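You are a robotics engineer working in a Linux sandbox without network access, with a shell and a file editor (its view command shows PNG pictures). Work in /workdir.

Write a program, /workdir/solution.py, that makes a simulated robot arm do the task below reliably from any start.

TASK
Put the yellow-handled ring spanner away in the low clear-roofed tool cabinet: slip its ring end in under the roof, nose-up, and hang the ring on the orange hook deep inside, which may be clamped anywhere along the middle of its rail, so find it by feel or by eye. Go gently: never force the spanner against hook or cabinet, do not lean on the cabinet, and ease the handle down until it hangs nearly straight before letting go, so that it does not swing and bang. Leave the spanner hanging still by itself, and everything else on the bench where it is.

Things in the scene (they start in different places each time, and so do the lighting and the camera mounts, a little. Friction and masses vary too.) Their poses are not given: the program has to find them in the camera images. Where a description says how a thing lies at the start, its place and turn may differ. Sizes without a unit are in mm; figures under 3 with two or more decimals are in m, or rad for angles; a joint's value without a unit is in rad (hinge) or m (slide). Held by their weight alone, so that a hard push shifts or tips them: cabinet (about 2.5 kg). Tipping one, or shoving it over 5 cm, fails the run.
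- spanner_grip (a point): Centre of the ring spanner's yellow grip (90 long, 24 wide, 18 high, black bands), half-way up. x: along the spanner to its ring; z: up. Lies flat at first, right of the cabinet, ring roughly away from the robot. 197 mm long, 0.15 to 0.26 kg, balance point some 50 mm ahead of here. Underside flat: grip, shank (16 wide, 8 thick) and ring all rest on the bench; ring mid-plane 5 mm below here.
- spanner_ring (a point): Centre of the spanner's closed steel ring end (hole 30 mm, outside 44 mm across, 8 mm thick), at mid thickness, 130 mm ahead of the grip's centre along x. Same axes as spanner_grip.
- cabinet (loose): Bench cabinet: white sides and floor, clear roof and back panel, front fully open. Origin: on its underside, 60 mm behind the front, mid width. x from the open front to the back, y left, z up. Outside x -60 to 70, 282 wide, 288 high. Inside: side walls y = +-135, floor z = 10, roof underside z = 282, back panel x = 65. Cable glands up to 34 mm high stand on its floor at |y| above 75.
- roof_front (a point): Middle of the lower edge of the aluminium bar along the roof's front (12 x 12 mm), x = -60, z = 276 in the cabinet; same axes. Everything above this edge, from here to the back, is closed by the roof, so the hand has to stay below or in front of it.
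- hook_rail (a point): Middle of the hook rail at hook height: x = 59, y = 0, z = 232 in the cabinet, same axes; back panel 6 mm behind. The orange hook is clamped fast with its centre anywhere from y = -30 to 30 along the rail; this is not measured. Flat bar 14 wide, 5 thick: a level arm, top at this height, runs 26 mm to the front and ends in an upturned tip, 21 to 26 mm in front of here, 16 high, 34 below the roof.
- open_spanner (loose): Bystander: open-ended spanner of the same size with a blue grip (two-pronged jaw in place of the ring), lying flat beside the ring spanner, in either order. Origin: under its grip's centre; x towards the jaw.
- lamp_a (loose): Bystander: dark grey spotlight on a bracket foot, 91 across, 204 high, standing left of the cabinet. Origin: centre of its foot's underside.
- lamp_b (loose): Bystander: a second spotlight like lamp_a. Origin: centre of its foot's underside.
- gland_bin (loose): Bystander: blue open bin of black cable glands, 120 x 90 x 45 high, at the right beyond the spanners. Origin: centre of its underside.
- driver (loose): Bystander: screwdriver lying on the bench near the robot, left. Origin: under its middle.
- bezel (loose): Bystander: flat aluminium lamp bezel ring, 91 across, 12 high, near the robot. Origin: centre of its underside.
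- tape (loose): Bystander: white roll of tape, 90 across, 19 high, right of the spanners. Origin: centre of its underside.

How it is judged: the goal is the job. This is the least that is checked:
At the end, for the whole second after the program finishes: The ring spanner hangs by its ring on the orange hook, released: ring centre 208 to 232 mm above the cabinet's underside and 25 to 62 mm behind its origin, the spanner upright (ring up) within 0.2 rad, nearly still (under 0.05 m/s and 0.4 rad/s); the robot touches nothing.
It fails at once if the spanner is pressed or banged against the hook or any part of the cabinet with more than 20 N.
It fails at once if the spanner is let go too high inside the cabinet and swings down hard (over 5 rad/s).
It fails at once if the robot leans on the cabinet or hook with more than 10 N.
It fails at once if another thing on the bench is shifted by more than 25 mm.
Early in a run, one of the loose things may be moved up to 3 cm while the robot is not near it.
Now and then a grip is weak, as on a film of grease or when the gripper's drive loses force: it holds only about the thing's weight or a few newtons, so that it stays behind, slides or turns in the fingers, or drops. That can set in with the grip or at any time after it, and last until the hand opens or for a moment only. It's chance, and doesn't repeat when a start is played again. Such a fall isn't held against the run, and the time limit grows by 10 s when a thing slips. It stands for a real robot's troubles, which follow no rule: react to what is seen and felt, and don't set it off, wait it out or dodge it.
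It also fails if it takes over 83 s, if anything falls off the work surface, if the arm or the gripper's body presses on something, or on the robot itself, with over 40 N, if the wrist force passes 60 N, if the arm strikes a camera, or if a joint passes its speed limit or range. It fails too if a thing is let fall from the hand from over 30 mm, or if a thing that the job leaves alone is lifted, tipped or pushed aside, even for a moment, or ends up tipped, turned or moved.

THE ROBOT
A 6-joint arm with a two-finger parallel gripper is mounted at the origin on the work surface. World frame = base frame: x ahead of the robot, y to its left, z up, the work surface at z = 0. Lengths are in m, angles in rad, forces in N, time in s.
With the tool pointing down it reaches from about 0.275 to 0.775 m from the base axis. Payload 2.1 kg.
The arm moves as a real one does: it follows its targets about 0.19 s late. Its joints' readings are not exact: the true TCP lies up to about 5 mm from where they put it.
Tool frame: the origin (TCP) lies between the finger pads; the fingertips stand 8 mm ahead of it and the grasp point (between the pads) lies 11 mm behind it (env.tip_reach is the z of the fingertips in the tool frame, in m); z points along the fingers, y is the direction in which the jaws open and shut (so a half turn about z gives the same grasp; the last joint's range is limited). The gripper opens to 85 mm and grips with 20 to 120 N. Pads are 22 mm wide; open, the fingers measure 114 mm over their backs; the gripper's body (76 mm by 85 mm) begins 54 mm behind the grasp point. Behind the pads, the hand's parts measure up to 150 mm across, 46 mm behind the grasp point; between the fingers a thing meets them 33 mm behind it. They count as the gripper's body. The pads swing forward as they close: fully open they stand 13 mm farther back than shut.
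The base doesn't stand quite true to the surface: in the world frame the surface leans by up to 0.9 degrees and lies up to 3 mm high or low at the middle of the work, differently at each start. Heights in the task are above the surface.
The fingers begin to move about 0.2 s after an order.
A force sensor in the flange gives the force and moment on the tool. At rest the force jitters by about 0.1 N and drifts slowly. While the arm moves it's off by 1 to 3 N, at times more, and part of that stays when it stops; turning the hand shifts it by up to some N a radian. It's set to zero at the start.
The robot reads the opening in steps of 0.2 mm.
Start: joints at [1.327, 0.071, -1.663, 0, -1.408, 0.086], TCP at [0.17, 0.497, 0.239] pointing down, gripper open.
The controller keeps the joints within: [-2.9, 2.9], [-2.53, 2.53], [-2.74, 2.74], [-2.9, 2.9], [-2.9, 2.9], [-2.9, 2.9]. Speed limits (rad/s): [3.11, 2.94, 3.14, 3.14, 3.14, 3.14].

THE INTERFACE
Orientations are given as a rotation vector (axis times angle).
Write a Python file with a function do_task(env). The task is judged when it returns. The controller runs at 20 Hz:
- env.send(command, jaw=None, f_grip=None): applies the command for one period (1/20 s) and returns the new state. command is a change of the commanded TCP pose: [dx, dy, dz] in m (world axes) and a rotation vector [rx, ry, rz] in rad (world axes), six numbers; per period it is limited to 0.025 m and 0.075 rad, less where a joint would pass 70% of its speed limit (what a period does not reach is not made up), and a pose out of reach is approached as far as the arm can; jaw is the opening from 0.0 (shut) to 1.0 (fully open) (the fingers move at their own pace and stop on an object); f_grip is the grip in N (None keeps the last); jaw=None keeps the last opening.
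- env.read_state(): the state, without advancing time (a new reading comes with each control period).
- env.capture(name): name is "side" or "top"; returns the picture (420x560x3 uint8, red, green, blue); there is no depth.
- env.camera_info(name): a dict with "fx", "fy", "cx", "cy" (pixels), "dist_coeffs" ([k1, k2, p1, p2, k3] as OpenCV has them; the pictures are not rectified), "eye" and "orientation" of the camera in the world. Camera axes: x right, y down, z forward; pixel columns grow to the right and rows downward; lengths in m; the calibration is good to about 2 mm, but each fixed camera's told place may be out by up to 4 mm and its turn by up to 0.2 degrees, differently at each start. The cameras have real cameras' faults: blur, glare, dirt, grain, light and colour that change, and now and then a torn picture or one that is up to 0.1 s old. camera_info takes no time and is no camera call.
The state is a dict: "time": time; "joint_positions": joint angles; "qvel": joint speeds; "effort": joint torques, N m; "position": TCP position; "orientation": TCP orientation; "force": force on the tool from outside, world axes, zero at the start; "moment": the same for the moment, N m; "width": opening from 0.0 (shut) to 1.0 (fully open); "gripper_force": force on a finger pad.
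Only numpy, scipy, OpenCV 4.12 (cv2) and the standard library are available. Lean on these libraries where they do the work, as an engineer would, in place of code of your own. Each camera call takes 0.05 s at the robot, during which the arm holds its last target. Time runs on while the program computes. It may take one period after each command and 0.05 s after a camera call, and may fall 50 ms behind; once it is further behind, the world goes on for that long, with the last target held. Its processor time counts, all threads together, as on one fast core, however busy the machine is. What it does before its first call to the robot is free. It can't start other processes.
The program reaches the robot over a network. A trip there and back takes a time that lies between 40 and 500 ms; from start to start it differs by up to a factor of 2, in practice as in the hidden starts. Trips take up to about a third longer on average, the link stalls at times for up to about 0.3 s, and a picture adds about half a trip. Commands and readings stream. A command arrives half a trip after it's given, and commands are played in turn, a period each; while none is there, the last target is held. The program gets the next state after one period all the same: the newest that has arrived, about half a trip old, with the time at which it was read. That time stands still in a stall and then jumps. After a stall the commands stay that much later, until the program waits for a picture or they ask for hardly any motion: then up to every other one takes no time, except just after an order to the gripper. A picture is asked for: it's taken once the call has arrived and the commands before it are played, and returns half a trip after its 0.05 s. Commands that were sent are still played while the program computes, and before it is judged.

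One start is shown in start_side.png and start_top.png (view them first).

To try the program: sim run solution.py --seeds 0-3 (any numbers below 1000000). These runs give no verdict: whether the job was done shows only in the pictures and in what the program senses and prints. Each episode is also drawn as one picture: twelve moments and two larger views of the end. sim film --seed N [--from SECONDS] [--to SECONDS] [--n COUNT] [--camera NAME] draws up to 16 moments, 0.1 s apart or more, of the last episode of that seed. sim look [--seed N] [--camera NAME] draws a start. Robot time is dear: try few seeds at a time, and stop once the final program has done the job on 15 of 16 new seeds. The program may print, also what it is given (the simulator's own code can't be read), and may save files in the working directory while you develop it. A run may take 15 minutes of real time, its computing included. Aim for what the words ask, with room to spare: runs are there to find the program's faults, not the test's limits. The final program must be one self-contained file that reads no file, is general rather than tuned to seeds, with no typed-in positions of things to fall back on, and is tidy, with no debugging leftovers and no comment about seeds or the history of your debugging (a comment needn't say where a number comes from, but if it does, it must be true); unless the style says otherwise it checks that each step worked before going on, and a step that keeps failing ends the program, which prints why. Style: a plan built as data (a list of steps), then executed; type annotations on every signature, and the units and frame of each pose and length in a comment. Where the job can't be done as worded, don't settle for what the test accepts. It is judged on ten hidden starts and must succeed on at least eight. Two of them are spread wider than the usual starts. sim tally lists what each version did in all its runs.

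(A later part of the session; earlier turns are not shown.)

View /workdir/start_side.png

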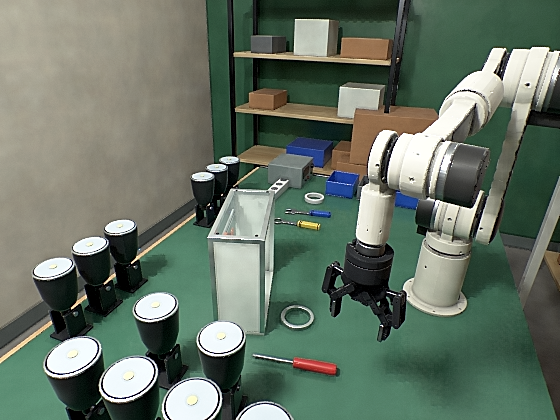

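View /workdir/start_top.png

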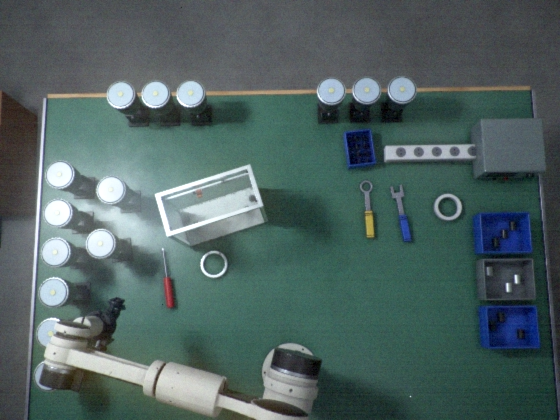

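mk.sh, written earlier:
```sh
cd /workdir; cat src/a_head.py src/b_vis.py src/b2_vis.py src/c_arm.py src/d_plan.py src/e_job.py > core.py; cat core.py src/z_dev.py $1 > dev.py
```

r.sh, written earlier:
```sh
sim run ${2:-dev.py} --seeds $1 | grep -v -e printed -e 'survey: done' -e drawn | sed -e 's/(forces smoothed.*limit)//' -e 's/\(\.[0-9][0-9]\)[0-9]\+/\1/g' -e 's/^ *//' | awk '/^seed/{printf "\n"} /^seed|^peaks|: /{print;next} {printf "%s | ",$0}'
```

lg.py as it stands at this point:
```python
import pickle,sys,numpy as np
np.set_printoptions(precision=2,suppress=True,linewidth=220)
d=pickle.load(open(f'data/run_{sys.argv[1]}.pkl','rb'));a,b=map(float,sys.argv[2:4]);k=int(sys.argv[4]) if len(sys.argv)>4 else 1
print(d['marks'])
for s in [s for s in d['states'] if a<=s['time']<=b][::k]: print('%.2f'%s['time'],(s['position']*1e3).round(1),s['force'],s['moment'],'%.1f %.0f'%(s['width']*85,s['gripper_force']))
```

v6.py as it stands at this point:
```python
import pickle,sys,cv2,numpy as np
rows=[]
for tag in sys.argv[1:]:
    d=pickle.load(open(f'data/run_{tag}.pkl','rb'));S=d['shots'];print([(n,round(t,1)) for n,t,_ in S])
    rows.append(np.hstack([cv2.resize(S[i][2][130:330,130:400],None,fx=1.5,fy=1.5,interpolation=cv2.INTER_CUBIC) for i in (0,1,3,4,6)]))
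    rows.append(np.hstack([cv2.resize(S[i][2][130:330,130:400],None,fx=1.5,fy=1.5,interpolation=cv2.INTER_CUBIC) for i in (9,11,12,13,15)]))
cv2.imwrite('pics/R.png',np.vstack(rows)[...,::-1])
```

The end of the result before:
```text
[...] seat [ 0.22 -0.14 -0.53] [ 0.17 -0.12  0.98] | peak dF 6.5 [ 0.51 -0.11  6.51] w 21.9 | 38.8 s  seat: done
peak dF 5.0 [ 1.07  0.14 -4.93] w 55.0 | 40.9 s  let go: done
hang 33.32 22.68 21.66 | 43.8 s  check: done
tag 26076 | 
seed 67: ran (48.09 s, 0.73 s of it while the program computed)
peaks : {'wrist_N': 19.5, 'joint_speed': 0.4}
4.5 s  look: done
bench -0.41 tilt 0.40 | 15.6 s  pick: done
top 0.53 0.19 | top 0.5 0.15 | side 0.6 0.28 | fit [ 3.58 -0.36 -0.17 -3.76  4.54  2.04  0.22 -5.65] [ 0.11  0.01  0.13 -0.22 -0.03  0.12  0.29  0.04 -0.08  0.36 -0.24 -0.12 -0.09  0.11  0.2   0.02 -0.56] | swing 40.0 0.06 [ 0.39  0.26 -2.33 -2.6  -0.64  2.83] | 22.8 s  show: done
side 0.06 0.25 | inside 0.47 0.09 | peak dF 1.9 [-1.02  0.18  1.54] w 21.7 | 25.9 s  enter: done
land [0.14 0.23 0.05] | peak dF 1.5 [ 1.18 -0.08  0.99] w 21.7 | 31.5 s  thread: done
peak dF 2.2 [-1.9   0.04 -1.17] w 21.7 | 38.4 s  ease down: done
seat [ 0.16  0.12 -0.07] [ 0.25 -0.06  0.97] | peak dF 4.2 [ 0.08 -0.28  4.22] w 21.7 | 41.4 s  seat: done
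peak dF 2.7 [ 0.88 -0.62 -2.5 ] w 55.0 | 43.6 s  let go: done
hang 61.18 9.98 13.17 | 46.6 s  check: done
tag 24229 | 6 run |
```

```bash
cd /workdir; cat > pk.py <<'E'
import pickle,sys,numpy as np
np.set_printoptions(precision=1,suppress=True,linewidth=220)
for tag in sys.argv[1:]:
    d=pickle.load(open(f'data/run_{tag}.pkl','rb'));S=d['states'];F=np.array([np.linalg.norm(s['force']) for s in S]);on=np.nonzero(F>12)[0]
    print(tag,[(n,round(t,1)) for n,t,_ in d['shots']][:12])
    for g in np.split(on,np.nonzero(np.diff(on)>3)[0]+1):
        if len(g):i=g[F[g].argmax()];print('  t %.2f n%d'%(S[i]['time'],len(g)),S[i]['force'],S[i]['position']*1e3,'w%.1f'%(S[i]['width']*85),F[g[0]-4:g[-1]+2])
E
python3 pk.py 26421 24742 26856; sim film --seed 29 --from 8 --to 38 --n 16
```

```text
26421 [('top', 0.0), ('top', 4.5), ('top', 4.5), ('top', 4.5), ('top', 4.5), ('top', 17.2), ('top', 17.2), ('top', 19.5), ('top', 19.5), ('top', 19.5), ('side', 19.5), ('side', 19.5)]
  t 12.22 n10 [-9.9  5.  40.9] [ 456.9 -111.     5.8] w55.0 [ 2.7  2.6  2.4  2.6 13.9 15.5 18.8 25.4 28.8 34.5 41.2 42.3 41.  31.1  3.1]
  t 12.98 n1 [-5.1  4.4 25.3] [ 456.  -110.9   13. ] w22.5 [ 3.2  3.   2.9  3.5 26.2  3.7]
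24742 [('top', 0.0), ('top', 4.5), ('top', 4.5), ('top', 4.5), ('top', 4.5), ('top', 6.6), ('top', 6.6), ('top', 8.0), ('top', 8.0), ('top', 8.0), ('top', 8.0), ('top', 8.0)]
  t 15.17 n7 [-8.7 -2.2 27.9] [ 464.8 -113.5   10. ] w55.0 [ 5.7  5.3  6.3  9.4 13.4 18.  22.6 27.4 29.3 29.1 17.1  6.4]
  t 15.97 n1 [-2.5 -7.5 13.6] [ 464.3 -113.5   17.7] w23.3 [ 5.4  5.1  5.4  5.2 15.8  5.3]
  t 24.18 n6 [-13.4  10.6  37. ] [ 230.8 -240.5   18.8] w22.9 [ 7.6  7.6  7.4  7.8 15.5 11.1 21.3 34.7 37.  40.7 37.6  9.6]
  t 34.50 n7 [-5.9 -4.1 26.7] [ 227.7 -243.3   11.5] w55.0 [ 6.8  6.8  7.  10.8 14.2 19.1 21.6 25.3 27.  27.6 23.5 11.9]
26856 [('top', 0.0), ('top', 4.5), ('top', 4.5), ('top', 4.5), ('top', 4.5), ('top', 17.9), ('top', 17.9), ('top', 20.0), ('top', 20.0), ('top', 20.0), ('side', 20.0), ('side', 20.0)]
  t 12.73 n10 [ 1.4  4.1 28.4] [ 391.2 -197.2    9. ] w55.0 [ 1.7  2.1  5.6  7.7 12.5 14.8 18.6 20.9 24.  27.1 28.1 28.7 28.6 15.1  1.6]
picture: /workdir/pics/part_3_29.png
```

View /workdir/pics/part_3_29.png

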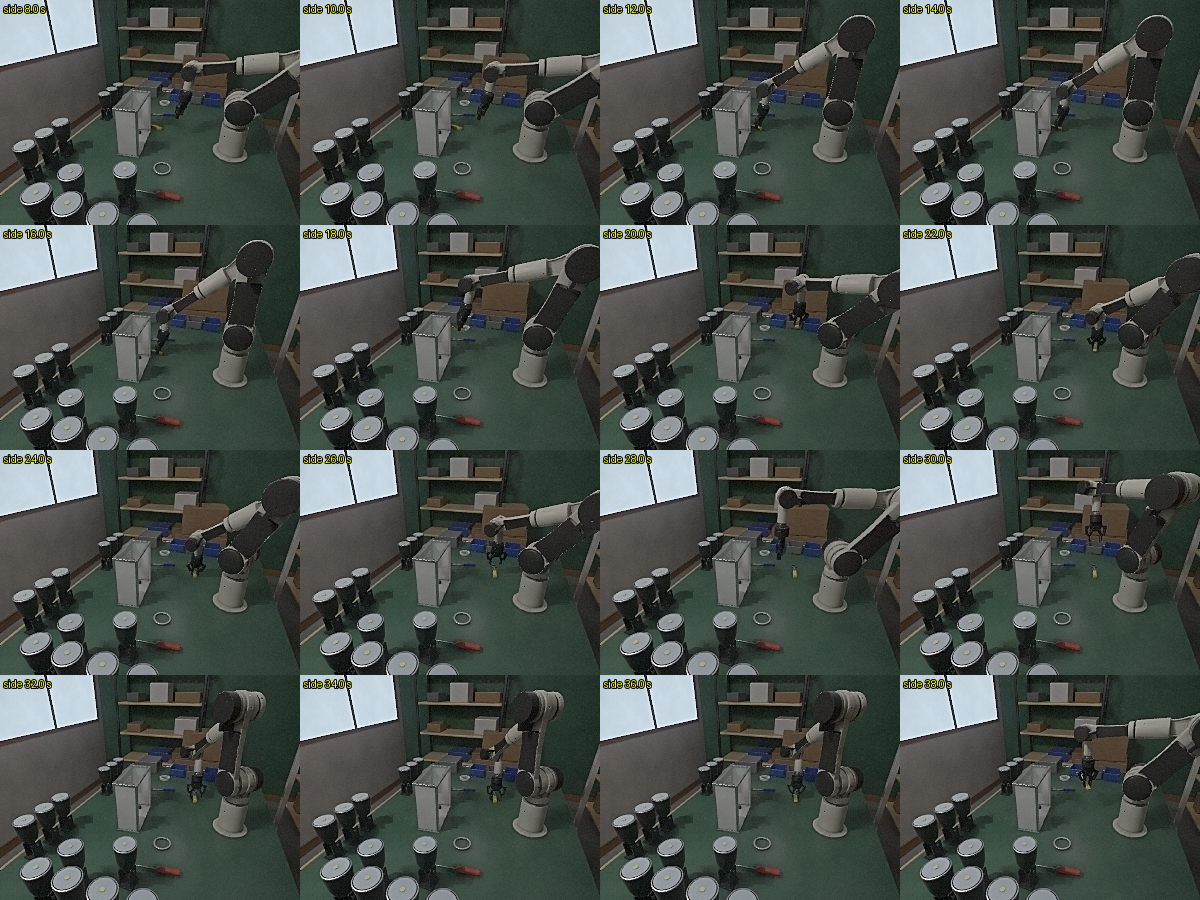

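```bash
cd /workdir; cat > v8.py <<'E'
DBG=[]
exec(open('core.py').read())
import pickle,sys
class E:
    def __init__(s,d):s.d=d
    def camera_info(s,n):return s.d[n+'_info']
d=pickle.load(open(f'data/run_{sys.argv[1]}.pkl','rb'));top=Camera(E(d),'top');V=[]
for i in (1,3,5,7,9):
    im=np.mean([s[2] for s in d['shots'][i:i+2]],0).astype(np.float32);V.append(cv2.resize(im[120:330,150:400].astype(np.uint8),None,fx=1.6,fy=1.6))
    try: c=find_cabinet(top,im);print(c[:2,3]);print(find_hook(top,im,c)[:2,3]);s=find_spanner(top,im);print(s[:2,3],s[:2,0])
    except StepFailed as e:print(e)
cv2.imwrite('pics/R.png',np.hstack(V)[...,::-1])
E
python3 v8.py 24742
```

View /workdir/pics/R.png

```text
[0.54230939 0.0843618 ]
[0.5445233  0.06152732]
[ 0.59968411 -0.13388378] [ 0.98883835 -0.14899232]
[0.54229245 0.08435249]
[0.54451537 0.06148231]
[ 0.42260849 -0.09530845] [-0.93918491  0.34341186]
[0.54232109 0.08434397]
[0.54453255 0.0615101 ]
[ 0.33626066 -0.08059746] [-0.96511443  0.26182846]
[0.54229559 0.08434311]
[0.54451285 0.06151557]
[ 0.59798768 -0.15908941] [ 0.94850115 -0.31677368]
[0.54228376 0.08436541]
[0.54449839 0.0615226 ]
[ 0.59966604 -0.13403458] [ 0.98880503 -0.14921331]
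```

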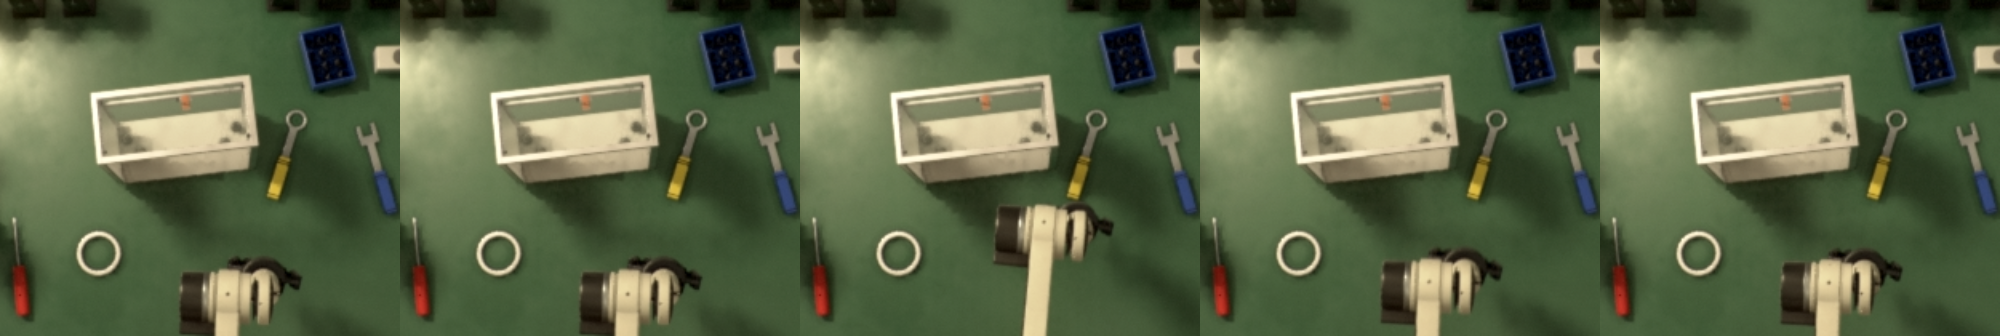

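```bash
cd /workdir && cat mk.sh r.sh && wc -l src/* && cat src/a_head.py src/b_vis.py src/b2_vis.py
```

```bash
cd /workdir && cat src/c_arm.py src/d_plan.py
```

```bash
cd /workdir && cat src/e_job.py; cat src/z_dev.py
```

```bash
cd /workdir && cat t2.py v8.py fake.py; ls data pics | head -150; sim tally
```

```text
cd /workdir; cat src/a_head.py src/b_vis.py src/b2_vis.py src/c_arm.py src/d_plan.py src/e_job.py > core.py; cat core.py src/z_dev.py $1 > dev.py
sim run ${2:-dev.py} --seeds $1 | grep -v -e printed -e 'survey: done' -e drawn | sed -e 's/(forces smoothed.*limit)//' -e 's/\(\.[0-9][0-9]\)[0-9]\+/\1/g' -e 's/^ *//' | awk '/^seed/{printf "\n"} /^seed|^peaks|: /{print;next} {printf "%s | ",$0}'
  133 src/a_head.py
  103 src/b2_vis.py
  182 src/b_vis.py
  158 src/c_arm.py
  140 src/d_plan.py
  434 src/e_job.py
   40 src/exp1.py
    2 src/h_probe.py
   12 src/plan_tmp.py
   37 src/z_dev.py
 1241 total
"""Hang the yellow-handled ring spanner on the hook inside the tool cabinet.

Units are m, rad, N and s throughout. A pose is a 4x4 matrix. Frames:
  world    the robot's base frame, z up
  tool     origin at the TCP, z along the fingers, y along the jaws' travel
  spanner  origin at the ring's centre, x from the grip to the ring, z out of its upper face
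  cabinet  origin on its underside, x from the open front to the back, z up
  hook     the cabinet frame, slid along its y to the middle of the hook
"""
from __future__ import annotations

from dataclasses import dataclass
from typing import Any, Callable, Sequence

import cv2
import numpy as np
from scipy.interpolate import CubicSpline
from scipy.linalg import block_diag
from scipy.ndimage import map_coordinates
from scipy.optimize import least_squares, minimize
from scipy.spatial.transform import Rotation

Array = np.ndarray
State = dict[str, Any]
cv2.setNumThreads(1)

PERIOD = 0.05  # s, one command
TIME_LIMIT = 83.0  # s
REGRASP_TIME = 42.0  # s, about what it takes to lay the spanner down and still hang it
EARLY = 4.5  # s; things on the bench may still be moved before this

# The arm: each joint's axis and the link after it (m), in the frame of that joint.
JOINT_AXES = np.array([[0, 0, 1], [0, 1, 0], [0, -1, 0], [0, 0, 1], [0, -1, 0], [0, 0, 1]], float)
LINKS = np.array([[0, 0.00868, 0.29103], [0, 0, 0.34641], [0, 0, 0.50531],
                  [0, -0.05402, 0], [0, 0, 0], [0, 0, 0.31525]])
JOINT_LIMITS = np.array([2.9, 2.53, 2.74, 2.9, 2.9, 2.9]) - 0.01  # rad, either way
JOINT_RANGE = JOINT_LIMITS - [0.1, 0.1, 0.035, 0.1, 0.1, 0.06]  # rad, for plans: leaves room to correct
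TOOL_DOWN = np.diag([1.0, -1, -1, 1])  # the tool pointing down a frame's z, their x alike
JAW_SPAN = 0.085  # m, fully open
TIP_REACH = 0.0073  # m, tool z of the fingertips when they hold the grip
PAD_HALF_WIDTH = 0.011  # m
TIP_SWING = 0.0045  # m, how far the fingertips advance in closing from OPENING on to the grip
TIP_GAP = 0.002  # m, left between fingertips and bench when gripping
CARRY_HEIGHT = 0.19  # m, world z of the TCP at which even a dangling spanner clears the bench
OPENING = 0.055  # m, jaws before gripping and after letting go
GRIP_FORCE, LOOSE_FORCE = 80.0, 30.0  # N; the second lets the bench turn the spanner in the fingers

# Joint angles (rad) that leave the top camera's view free: of the spanners, and of the cabinet's front.
LOOKOUTS = np.array([[0.3, -0.65, -2.2, 0, -1.59, 0.3], [-0.9, -0.55, -2.1, 0, -1.59, -0.5]])

# Ways to hold the spanner: the hand's lean over the ring (rad) and its distance behind the ring (m).
HANGING_GRASPS = [(0.30, 0.142), (0.42, 0.149), (0.14, 0.135), (0.0, 0.130)]
SHIFTING_GRASPS = [(0.0, 0.125), (-0.25, 0.135), (-0.5, 0.140), (-0.75, 0.145)]

# The spanner, in the spanner frame (m).
GRIP_CENTRE = np.array([-0.130, 0.0, 0.005])
GRIP_HALF = np.array([0.045, 0.012, 0.009])
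RING_INNER, RING_OUTER, RING_HALF = 0.015, 0.022, 0.004
SHANK_HALF_WIDTH = 0.008

# The cabinet, in the cabinet frame (m).
FRONT_X, BACK_X, SIDE_Y, TOP_Z, BAR = -0.060, 0.070, 0.144, 0.288, 0.012
CABINET_PANELS = np.array([  # lowest and highest corner of the roof, the back and the two sides
    [[FRONT_X, -SIDE_Y, TOP_Z - BAR], [BACK_X, SIDE_Y, TOP_Z]], [[0.065, -SIDE_Y, 0], [BACK_X, SIDE_Y, TOP_Z]],
    [[FRONT_X, SIDE_Y - BAR, 0], [BACK_X, SIDE_Y, TOP_Z]], [[FRONT_X, -SIDE_Y, 0], [BACK_X, BAR - SIDE_Y, TOP_Z]]])
HOOK_TOP, HOOK_HALF_WIDTH = 0.232, 0.007
ROOF_SCREWS = np.array([[x, y, 0.289] for x in (-0.040, 0.051) for y in (-0.1275, 0.1275)])
HOOK_MIDDLE = np.array([0.046, 0.0, 0.235])

# Where the threaded ring's centre has most room (m, hook frame) as the spanner's pitch (rad) grows.
RING_PITCHES = np.radians([30, 40, 50, 60, 70, 80, 90])
RING_PLACES = np.array([[0.0340, 0, 0.234], [0.0350, 0, 0.233], [0.0370, 0, 0.2315], [0.0393, 0, 0.230],
                        [0.0413, 0, 0.228], [0.0430, 0, 0.226], [0.0447, 0, 0.224]])
OVER_HOOK = 0.251  # m, hook z of the ring's centre as it passes between the hook's tip and the roof


class StepFailed(Exception):
    """A step's check did not pass; the message says why."""


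# ---------------------------------------------------------------- geometry

def pose(position: Sequence[float] = (0, 0, 0), yaw: float = 0.0, pitch: float = 0.0) -> Array:
    """Pose at position (m), turned about z by yaw and with its x raised by pitch (rad)."""
    result = np.eye(4)
    result[:3, :3] = Rotation.from_euler("ZY", [yaw, -pitch]).as_matrix()
    result[:3, 3] = position
    return result


def place(frame: Array, points: Any) -> Array:
    """Points (m) given in a frame, expressed in that frame's parent."""
    return np.asarray(points, float) @ frame[:3, :3].T + frame[:3, 3]


def difference(start: Array, end: Array) -> Array:
    """Shift (m) and rotation vector (rad) from one pose to another, in their parent's axes."""
    turn = Rotation.from_matrix(end[:3, :3] @ start[:3, :3].T).as_rotvec()
    return np.r_[end[:3, 3] - start[:3, 3], turn]


def moved(start: Array, change: Array) -> Array:
    """The pose after a shift (m) and, if given, a rotation vector (rad), in its parent's axes."""
    result = start.copy()
    result[:3, 3] += change[:3]
    if len(change) > 3:
        result[:3, :3] = Rotation.from_rotvec(change[3:]).as_matrix() @ start[:3, :3]
    return result


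def forward(joints: Array) -> Array:
    """Tool pose(s) in the world for one set, or a stack of sets, of joint angles (rad)."""
    turns = Rotation.from_rotvec((joints[..., None] * JOINT_AXES).reshape(-1, 3)).as_matrix()
    turns = turns.reshape(joints.shape + (3, 3))
    result = np.tile(np.eye(4), joints.shape[:-1] + (1, 1))
    for index, link in enumerate(LINKS):
        result[..., :3, :3] = result[..., :3, :3] @ turns[..., index, :, :]
        result[..., :3, 3] += result[..., :3, :3] @ link
    result[..., :3, :2] *= -1
    return result


def inverse(tool: Array, near: Array | None = None) -> Array:
    """Joint angles (rad) for a tool pose in the world: next to `near`, or else with the wrist bent down."""
    if near is None:
        bearing = np.arctan2(tool[1, 3], tool[0, 3])
        twist = (bearing - np.arctan2(tool[0, 1], -tool[1, 1]) + np.pi) % (2 * np.pi) - np.pi
        near = np.array([bearing, 0.0, -2.0, 0.0, -1.2, twist])
    fit = least_squares(lambda joints: difference(forward(joints), tool), near, method="lm")
    if np.abs(fit.fun).max() > 1e-3 or np.any(np.abs(fit.x) > JOINT_LIMITS):
        raise StepFailed(f"the tool cannot reach {tool[:3, 3].round(3)}")
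    return fit.x


# ---------------------------------------------------------------- seeing

class Camera:
    """One fixed camera; its pose is in the world frame (m)."""

    def __init__(self, env: Any, name: str) -> None:
        info = env.camera_info(name)
        self.env, self.name = env, name
        self.matrix = np.array([[info["fx"], 0, info["cx"]], [0, info["fy"], info["cy"]], [0, 0, 1]])
        self.distortion = np.array(info["dist_coeffs"], float)
        self.eye = np.array(info["eye"], float)
        self.axes = Rotation.from_rotvec(info["orientation"]).as_matrix()

    def picture(self, count: int = 3) -> Array:
        """Median of a few pictures, which takes out grain and a torn frame."""
        frames = [self.env.capture(self.name) for _ in range(count)]
        return np.median(frames, axis=0).astype(np.float32)

    def project(self, points: Array) -> Array:
        """Pixels (column, row) of world points (m)."""
        local = (points.reshape(-1, 3) - self.eye) @ self.axes
        pixels = cv2.projectPoints(local, np.zeros(3), np.zeros(3), self.matrix, self.distortion)[0]
        return pixels.reshape(points.shape[:-1] + (2,))

    def at_height(self, pixel: Array, height: float) -> Array:
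        """World point (m) seen at a pixel, given its world z (m)."""
        flat = cv2.undistortPoints(np.array([[pixel]], float), self.matrix, self.distortion).ravel()
        ray = self.axes @ np.r_[flat, 1.0]
        return self.eye + ray * (height - self.eye[2]) / ray[2]

    def plan_view(self, image: Array, frame: Array, size: Sequence[float], step: float) -> Array:
        """The image laid out on a frame's xy plane, from its origin over `size`, `step` m a pixel."""
        corners = np.array([[0, 0, 0], [1, 0, 0], [1, 1, 0], [0, 1, 0]]) * np.r_[size, 0]
        warp = cv2.getPerspectiveTransform((corners[:, :2] / step).astype(np.float32),
                                           self.project(place(frame, corners)).astype(np.float32))
        return cv2.warpPerspective(image, warp, (round(size[0] / step), round(size[1] / step)),
                                   flags=cv2.INTER_LINEAR | cv2.WARP_INVERSE_MAP,
                                   borderMode=cv2.BORDER_REPLICATE)


def sample(image: Array, pixels: Array) -> Array:
    """A one-channel image's values at pixels (column, row), slightly smoothed."""
    return map_coordinates(image, np.moveaxis(pixels, -1, 0)[::-1], order=3, prefilter=False, mode="mirror")


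def climb(score: Callable[[Array], float], start: Array, stride: Array) -> tuple[Array, float]:
    """Parameters near `start` with the best score, and that score; `stride` is their scale."""
    count = len(start)
    fit = minimize(lambda x: -score(start + x * stride), np.zeros(count), method="Nelder-Mead",
                   options={"initial_simplex": np.vstack([np.zeros(count), np.eye(count)]),
                            "xatol": 0.03, "fatol": np.inf})
    return start + fit.x * stride, -fit.fun


def search(views: Sequence[Array], step: float, reach: float, yaws: Array,
           parts: Callable[[Array, Array], list[tuple[Array, Array]]]) -> tuple[float, Array, float]:
    """Best match of a shape in plan views: its contrast, place (m, views' frame) and yaw (rad).

    `parts` maps x and y (m, shape's frame, up to `reach`) to a bright and a dark mask for each view.
    The parts' geometric mean counts, so that all of the shape has to be there.
    """
    half = round(reach / step)
    x, y = np.meshgrid(*[np.arange(-half, half + 1) * step] * 2)
    matches = []
    for yaw in yaws:
        masks = parts(x * np.cos(yaw) + y * np.sin(yaw), y * np.cos(yaw) - x * np.sin(yaw))
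        scores = [cv2.matchTemplate(view, np.float32(bright / bright.sum() - dark / dark.sum()), cv2.TM_CCORR)
                  for view, (bright, dark) in zip(views, masks)]
        _, best, _, at = cv2.minMaxLoc(np.prod(np.maximum(scores, 0), axis=0) ** (1 / len(scores)))
        matches.append((best, at, yaw))
    best, at, yaw = max(matches)
    return best, (np.array(at) + half) * step, yaw


def orangeness(image: Array) -> Array:
    """How orange each pixel is, in grey levels."""
    return cv2.GaussianBlur(image @ np.float32([1, -0.5, -0.5]), (0, 0), 0.7)


def find_cabinet(top: Camera, image: Array) -> Array:
    """Cabinet pose in the world, from the pale frame round its roof and the hook within."""

    def parts(x: Array, y: Array) -> list[tuple[Array, Array]]:
        """The back, left and right bar, each with the bench beside it; then the hook's stretch of rail."""
        deep, wide = (x > FRONT_X) & (x < BACK_X), np.abs(y) < SIDE_Y
        bars = [((beyond > -BAR) & (beyond < 0) & along, (beyond > 0) & (beyond < BAR) & along)
                for beyond, along in ((x - BACK_X, wide), (y - SIDE_Y, deep), (-y - SIDE_Y, deep))]
        rail = (np.abs(x - HOOK_MIDDLE[0]) < 0.012) & wide
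        return bars + [(rail & (np.abs(y) < 0.045), rail & (np.abs(y) > 0.045))]

    step, corner, size = 0.005, np.array([0.2, -0.35]), (0.72, 0.95)  # m; world area searched
    red, green, _ = np.moveaxis(np.log(image + 20), -1, 0)
    pale = top.plan_view(2 * red - green, pose((*corner, TOP_Z)), size, step)
    orange = top.plan_view(orangeness(image), pose((*corner, HOOK_MIDDLE[2])), size, step)
    orange = np.maximum(orange - cv2.blur(orange, (11, 11)) - 10, 0)
    contrast, centre, yaw = search([pale] * 3 + [0.12 * orange], step, 0.17, np.radians(np.arange(-27, 50, 3)), parts)
    if contrast < 0.08:
        raise StepFailed("the cabinet is not to be seen")
    rough = np.r_[corner + centre, yaw]

    rim = np.array([[BACK_X, y, TOP_Z] for y in np.linspace(-0.13, 0.13, 40)]
                   + [[x, side * SIDE_Y, TOP_Z] for side in (1, -1) for x in np.linspace(-0.05, 0.06, 20)])
    outward = 0.003 * np.repeat([[1, 0, 0], [0, 1, 0], [0, -1, 0]], [40, 20, 20], axis=0)
    smooth = cv2.GaussianBlur(image[..., 0], (0, 0), 0.5)

    def edge_step(guess: Array) -> float:
        """Drop in brightness across the roof's outer edges for a world x, y (m) and yaw (rad)."""
        points = place(pose((*guess[:2], 0), guess[2]), [rim - outward, rim + outward])
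        inner, outer = sample(smooth, top.project(points))
        return float(np.mean(inner - outer))

    (x, y, yaw), _ = climb(edge_step, rough, np.array([0.002, 0.002, 0.02]))
    return pose((x, y, 0), yaw)


def find_hook(top: Camera, image: Array, cabinet: Array) -> Array:
    """Hook frame in the world, from the orange spot on the rail."""
    step, size = 0.001, np.array([0.040, 0.110])  # m, cabinet x and y of the strip searched
    corner = HOOK_MIDDLE - np.r_[size / 2, 0]
    strip = top.plan_view(orangeness(image), cabinet @ pose(corner), size, step)
    strip -= np.median(strip)
    peak = strip.max()
    _, patches = cv2.connectedComponents((strip > 0.35 * peak).astype(np.uint8))
    spot = patches == patches.flat[strip.argmax()]
    moments = cv2.moments(np.clip(strip - 0.35 * peak, 0, 0.4 * peak) * spot)
    if peak < 12 or not 150 < spot.sum() < 1000:
        raise StepFailed("the hook is not to be seen")
    return cabinet @ pose((0, corner[1] + step * moments["m01"] / moments["m00"], 0))


def yellowness(image: Array) -> Array:
    """How yellow each pixel is, in grey levels."""
    red, green, blue = np.moveaxis(image, -1, 0)
    return np.maximum(np.minimum(red, green) - blue, 0)


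def circle(radius: float, count: int = 24) -> Array:
    """Points (m) round the origin in the xy plane."""
    angles = np.arange(count) * 2 * np.pi / count
    return radius * np.c_[np.cos(angles), np.sin(angles), np.zeros(count)]


def find_spanner(top: Camera, image: Array) -> Array:
    """Pose in the world of the ring spanner lying on the bench."""

    def grip(x: Array, y: Array) -> list[tuple[Array, Array]]:
        """Each half of the grip, with the bench on both sides of it."""
        across = np.abs(y) / GRIP_HALF[1]
        return [(half & (across < 1), half & (across > 1.3) & (across < 2.3))
                for half in (np.abs(x - end) < 0.02 for end in (-0.022, 0.022))]

    step, corner = 0.004, np.array([0.1, -0.7, 0.012])  # m; world corner of the area searched
    view = top.plan_view(yellowness(image), pose(corner), (0.74, 1.25), step)
    contrast, centre, heading = search([view] * 2, step, 0.052, np.radians(np.arange(-90, 90, 7.5)), grip)
    if contrast < 20:
        raise StepFailed("the yellow grip is not to be seen on the bench")

    red = np.log(image[..., 0] + 20)
    shank = np.c_[np.linspace(-0.08, -0.028, 12), np.zeros(12), np.full(12, RING_HALF)]
    steel = np.vstack([circle(0.0185), shank - [0, 0.005, 0], shank + [0, 0.005, 0]])
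    beside = np.vstack([circle(0.010, 12), circle(0.027, 15)[np.r_[0:6, 9:15]],
                        shank - [0, 0.012, 0], shank + [0, 0.012, 0]])
    border = np.array([[x, side, 0] for side in (1, -1) for x in np.linspace(-0.6, 0.5, 8)])
    outward = 0.003 * np.trunc(border)
    border = GRIP_CENTRE + border * GRIP_HALF + [0, 0, 0.003]

    def lying(guess: Array) -> Array:
        """Spanner pose in the world for the grip's world x, y (m) and yaw (rad)."""
        return pose((*guess[:2], RING_HALF), guess[2]) @ pose((-GRIP_CENTRE[0], 0, 0))

    def likeness(guess: Array) -> float:
        """How well steel and grip stand out from the bench for such a pose."""
        metal, bench = sample(red, top.project(place(lying(guess), [steel, beside])))
        inner, outer = sample(red, top.project(place(lying(guess), [border - outward, border + outward])))
        return float(abs(np.mean(metal - bench)) + 0.3 * np.mean(inner - outer))

    middle = corner[:2] + centre
    fits = [climb(likeness, np.r_[middle, yaw], np.array([0.003, 0.003, 0.04]))
            for yaw in (heading, heading - np.pi)]
    return lying(max(fits, key=lambda fit: fit[1])[0])


def align_side(side: Camera, image: Array, cabinet: Array) -> None:
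    """Shift the side camera's eye until it sees the roof's four black screws where the top camera put them."""
    grey = np.log(image.mean(axis=2) + 15)
    screws = place(cabinet, ROOF_SCREWS)
    pixels = side.project(screws)
    around = circle(1.0, 8)[:, :2] * [2.4, 1.8]

    def spottiness(at: Array) -> Array:
        """How much darker each pixel is than all round it, which is little on a line."""
        rim = sample(grey, at[..., None, :] + around)
        return (rim.min(axis=-1) + rim.mean(axis=-1)) / 2 - sample(grey, at)

    shifts = np.stack(np.meshgrid(*[np.arange(-7, 7.1, 0.5)] * 2), -1).reshape(-1, 2)
    shift = shifts[np.sqrt(np.maximum(spottiness(pixels + shifts[:, None]), 0)).sum(axis=1).argmax()]
    trials = pixels + shift + shifts[:, None] / 4
    found = trials[spottiness(trials).argmax(axis=0), np.arange(len(screws))]
    good = spottiness(found) > 0.04
    if good.sum() < 3:
        raise StepFailed("the side camera does not see the roof's screws")
    depths = (screws[good] - side.eye) @ side.axes[:, 2]
    offsets = (found - pixels)[good] * depths[:, None] / np.diag(side.matrix)[:2]
    side.eye -= side.axes[:, :2] @ offsets.mean(axis=0)


def spanner_outline(camera: Camera, spanner: Array) -> tuple[Array, Array, Array]:
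    """Pixels on the outline of a spanner at a world pose, their outward normals, and which are on the grip.

    Ring, shank and grip are each taken as a tube round their middle line.
    """
    ring = circle((RING_INNER + RING_OUTER) / 2, 24)
    ring = ring[ring[:, 0] > -0.016]
    shank = np.linspace([-0.080, 0, 0], [-0.028, 0, 0], 8)
    grip = GRIP_CENTRE + np.linspace([-0.042, 0, 0], [0.042, 0, 0], 14)
    middles, counts = np.vstack([ring, shank, grip]), [len(ring), len(shank), len(grip)]
    up = np.array([0, 0, 1.0])
    across = np.vstack([ring / np.linalg.norm(ring, axis=1)[:, None], np.tile([0, 1, 0], (sum(counts[1:]), 1))])
    halves = [[(RING_OUTER - RING_INNER) / 2, RING_HALF], [SHANK_HALF_WIDTH, RING_HALF], GRIP_HALF[1:]]
    wide, high = np.repeat(halves, counts, axis=0).T[..., None]
    centre, *ends = camera.project(place(spanner, [middles, middles + 0.001 * np.cross(up, across),
                                                   middles + wide * across, middles + high * up]))
    tangent, sideways, upward = ends - centre
    normal = tangent[:, ::-1] * [1, -1] / np.linalg.norm(tangent, axis=1)[:, None]
    half = np.linalg.norm([np.sum(sideways * normal, 1), np.sum(upward * normal, 1)], 1.4, axis=0)[:, None]
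    on_grip = np.tile(np.repeat([False, False, True], counts), 2)
    return np.vstack([centre + half * normal, centre - half * normal]), np.vstack([normal, -normal]), on_grip


@dataclass
class Sighting:
    """The held spanner in one picture."""

    camera: Camera
    tool: Array  # world pose from the joint readings
    marks: Array  # pixels of the ring's and the grip's centre
    steel: float  # how well ring and shank stood out, up to 1
    grip: float  # the same for the grip

    def misses(self, spanner: Array) -> Array:
        """Pixels by which a world pose misses: the ring along and across the spanner, the grip across."""
        ring, grip = self.camera.project(place(spanner, [[0, 0, 0], GRIP_CENTRE])) - self.marks
        along = (self.marks[0] - self.marks[1]) / np.linalg.norm(self.marks[0] - self.marks[1])
        across = along[::-1] * [1, -1]
        return np.array([ring @ along, ring @ across, grip @ across])


def sight_spanner(camera: Camera, image: Array, tool: Array, expected: Array) -> Sighting:
    """Fit the spanner's outline to a picture, starting from its expected world pose."""
    red, green, _ = np.moveaxis(np.log(image + 20), -1, 0)
    grey, yellow = red - green, yellowness(image)
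    pixels, normals, on_grip = spanner_outline(camera, expected)
    marks = camera.project(place(expected, [[0, 0, 0], GRIP_CENTRE]))
    column, row = marks[1].astype(int)
    yellow /= max(30.0, np.percentile(yellow[row - 20:row + 20, column - 20:column + 20], 97))

    def shifted(points: Array, change: Array) -> Array:
        """Pixels after a shift (px) and a small turn (rad), or a stack of those."""
        change = change[..., None, :]
        return points + change[..., :2] + change[..., 2:] * (points - marks.mean(axis=0))[:, ::-1] * [-1, 1]

    def contrast(cue: Array, part: Array, change: Array) -> Array:
        """Mean drop of a cue across a part's outline, levelled off so that glints count little."""
        at = shifted(pixels[part], change)
        return np.tanh(sample(cue, at - 0.8 * normals[part]) - sample(cue, at + 0.8 * normals[part])).mean(axis=-1)

    def contrasts(change: Array) -> tuple[Array, Array]:
        return contrast(grey / 0.2, ~on_grip, change), contrast(yellow, on_grip, change)

    span = np.arange(-7, 7.1)
    trials = np.stack(np.meshgrid(span, span, np.linspace(-0.1, 0.1, 5)), -1).reshape(-1, 3)
    change, _ = climb(lambda change: float(sum(contrasts(change))), trials[sum(contrasts(trials)).argmax()],
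                      np.array([0.4, 0.4, 0.015]))
    return Sighting(camera, tool, shifted(marks, change), *map(float, contrasts(change)))


def seen_hanging(top: Camera, image: Array, hook: Array) -> bool:
    """Whether the upper end of the yellow grip shows straight below the hook, and not beside that."""
    end = np.linspace([0.033, 0, 0.133], [0.041, 0, 0.133], 4)  # m, hook frame
    yellow = yellowness(image)
    below, left, right = [sample(yellow, top.project(place(hook, end + [0, y, 0]))).mean() for y in (0, 0.025, -0.025)]
    DBG.append(('hang', below, left, right))
    return bool(below - max(left, right) > 7)
```

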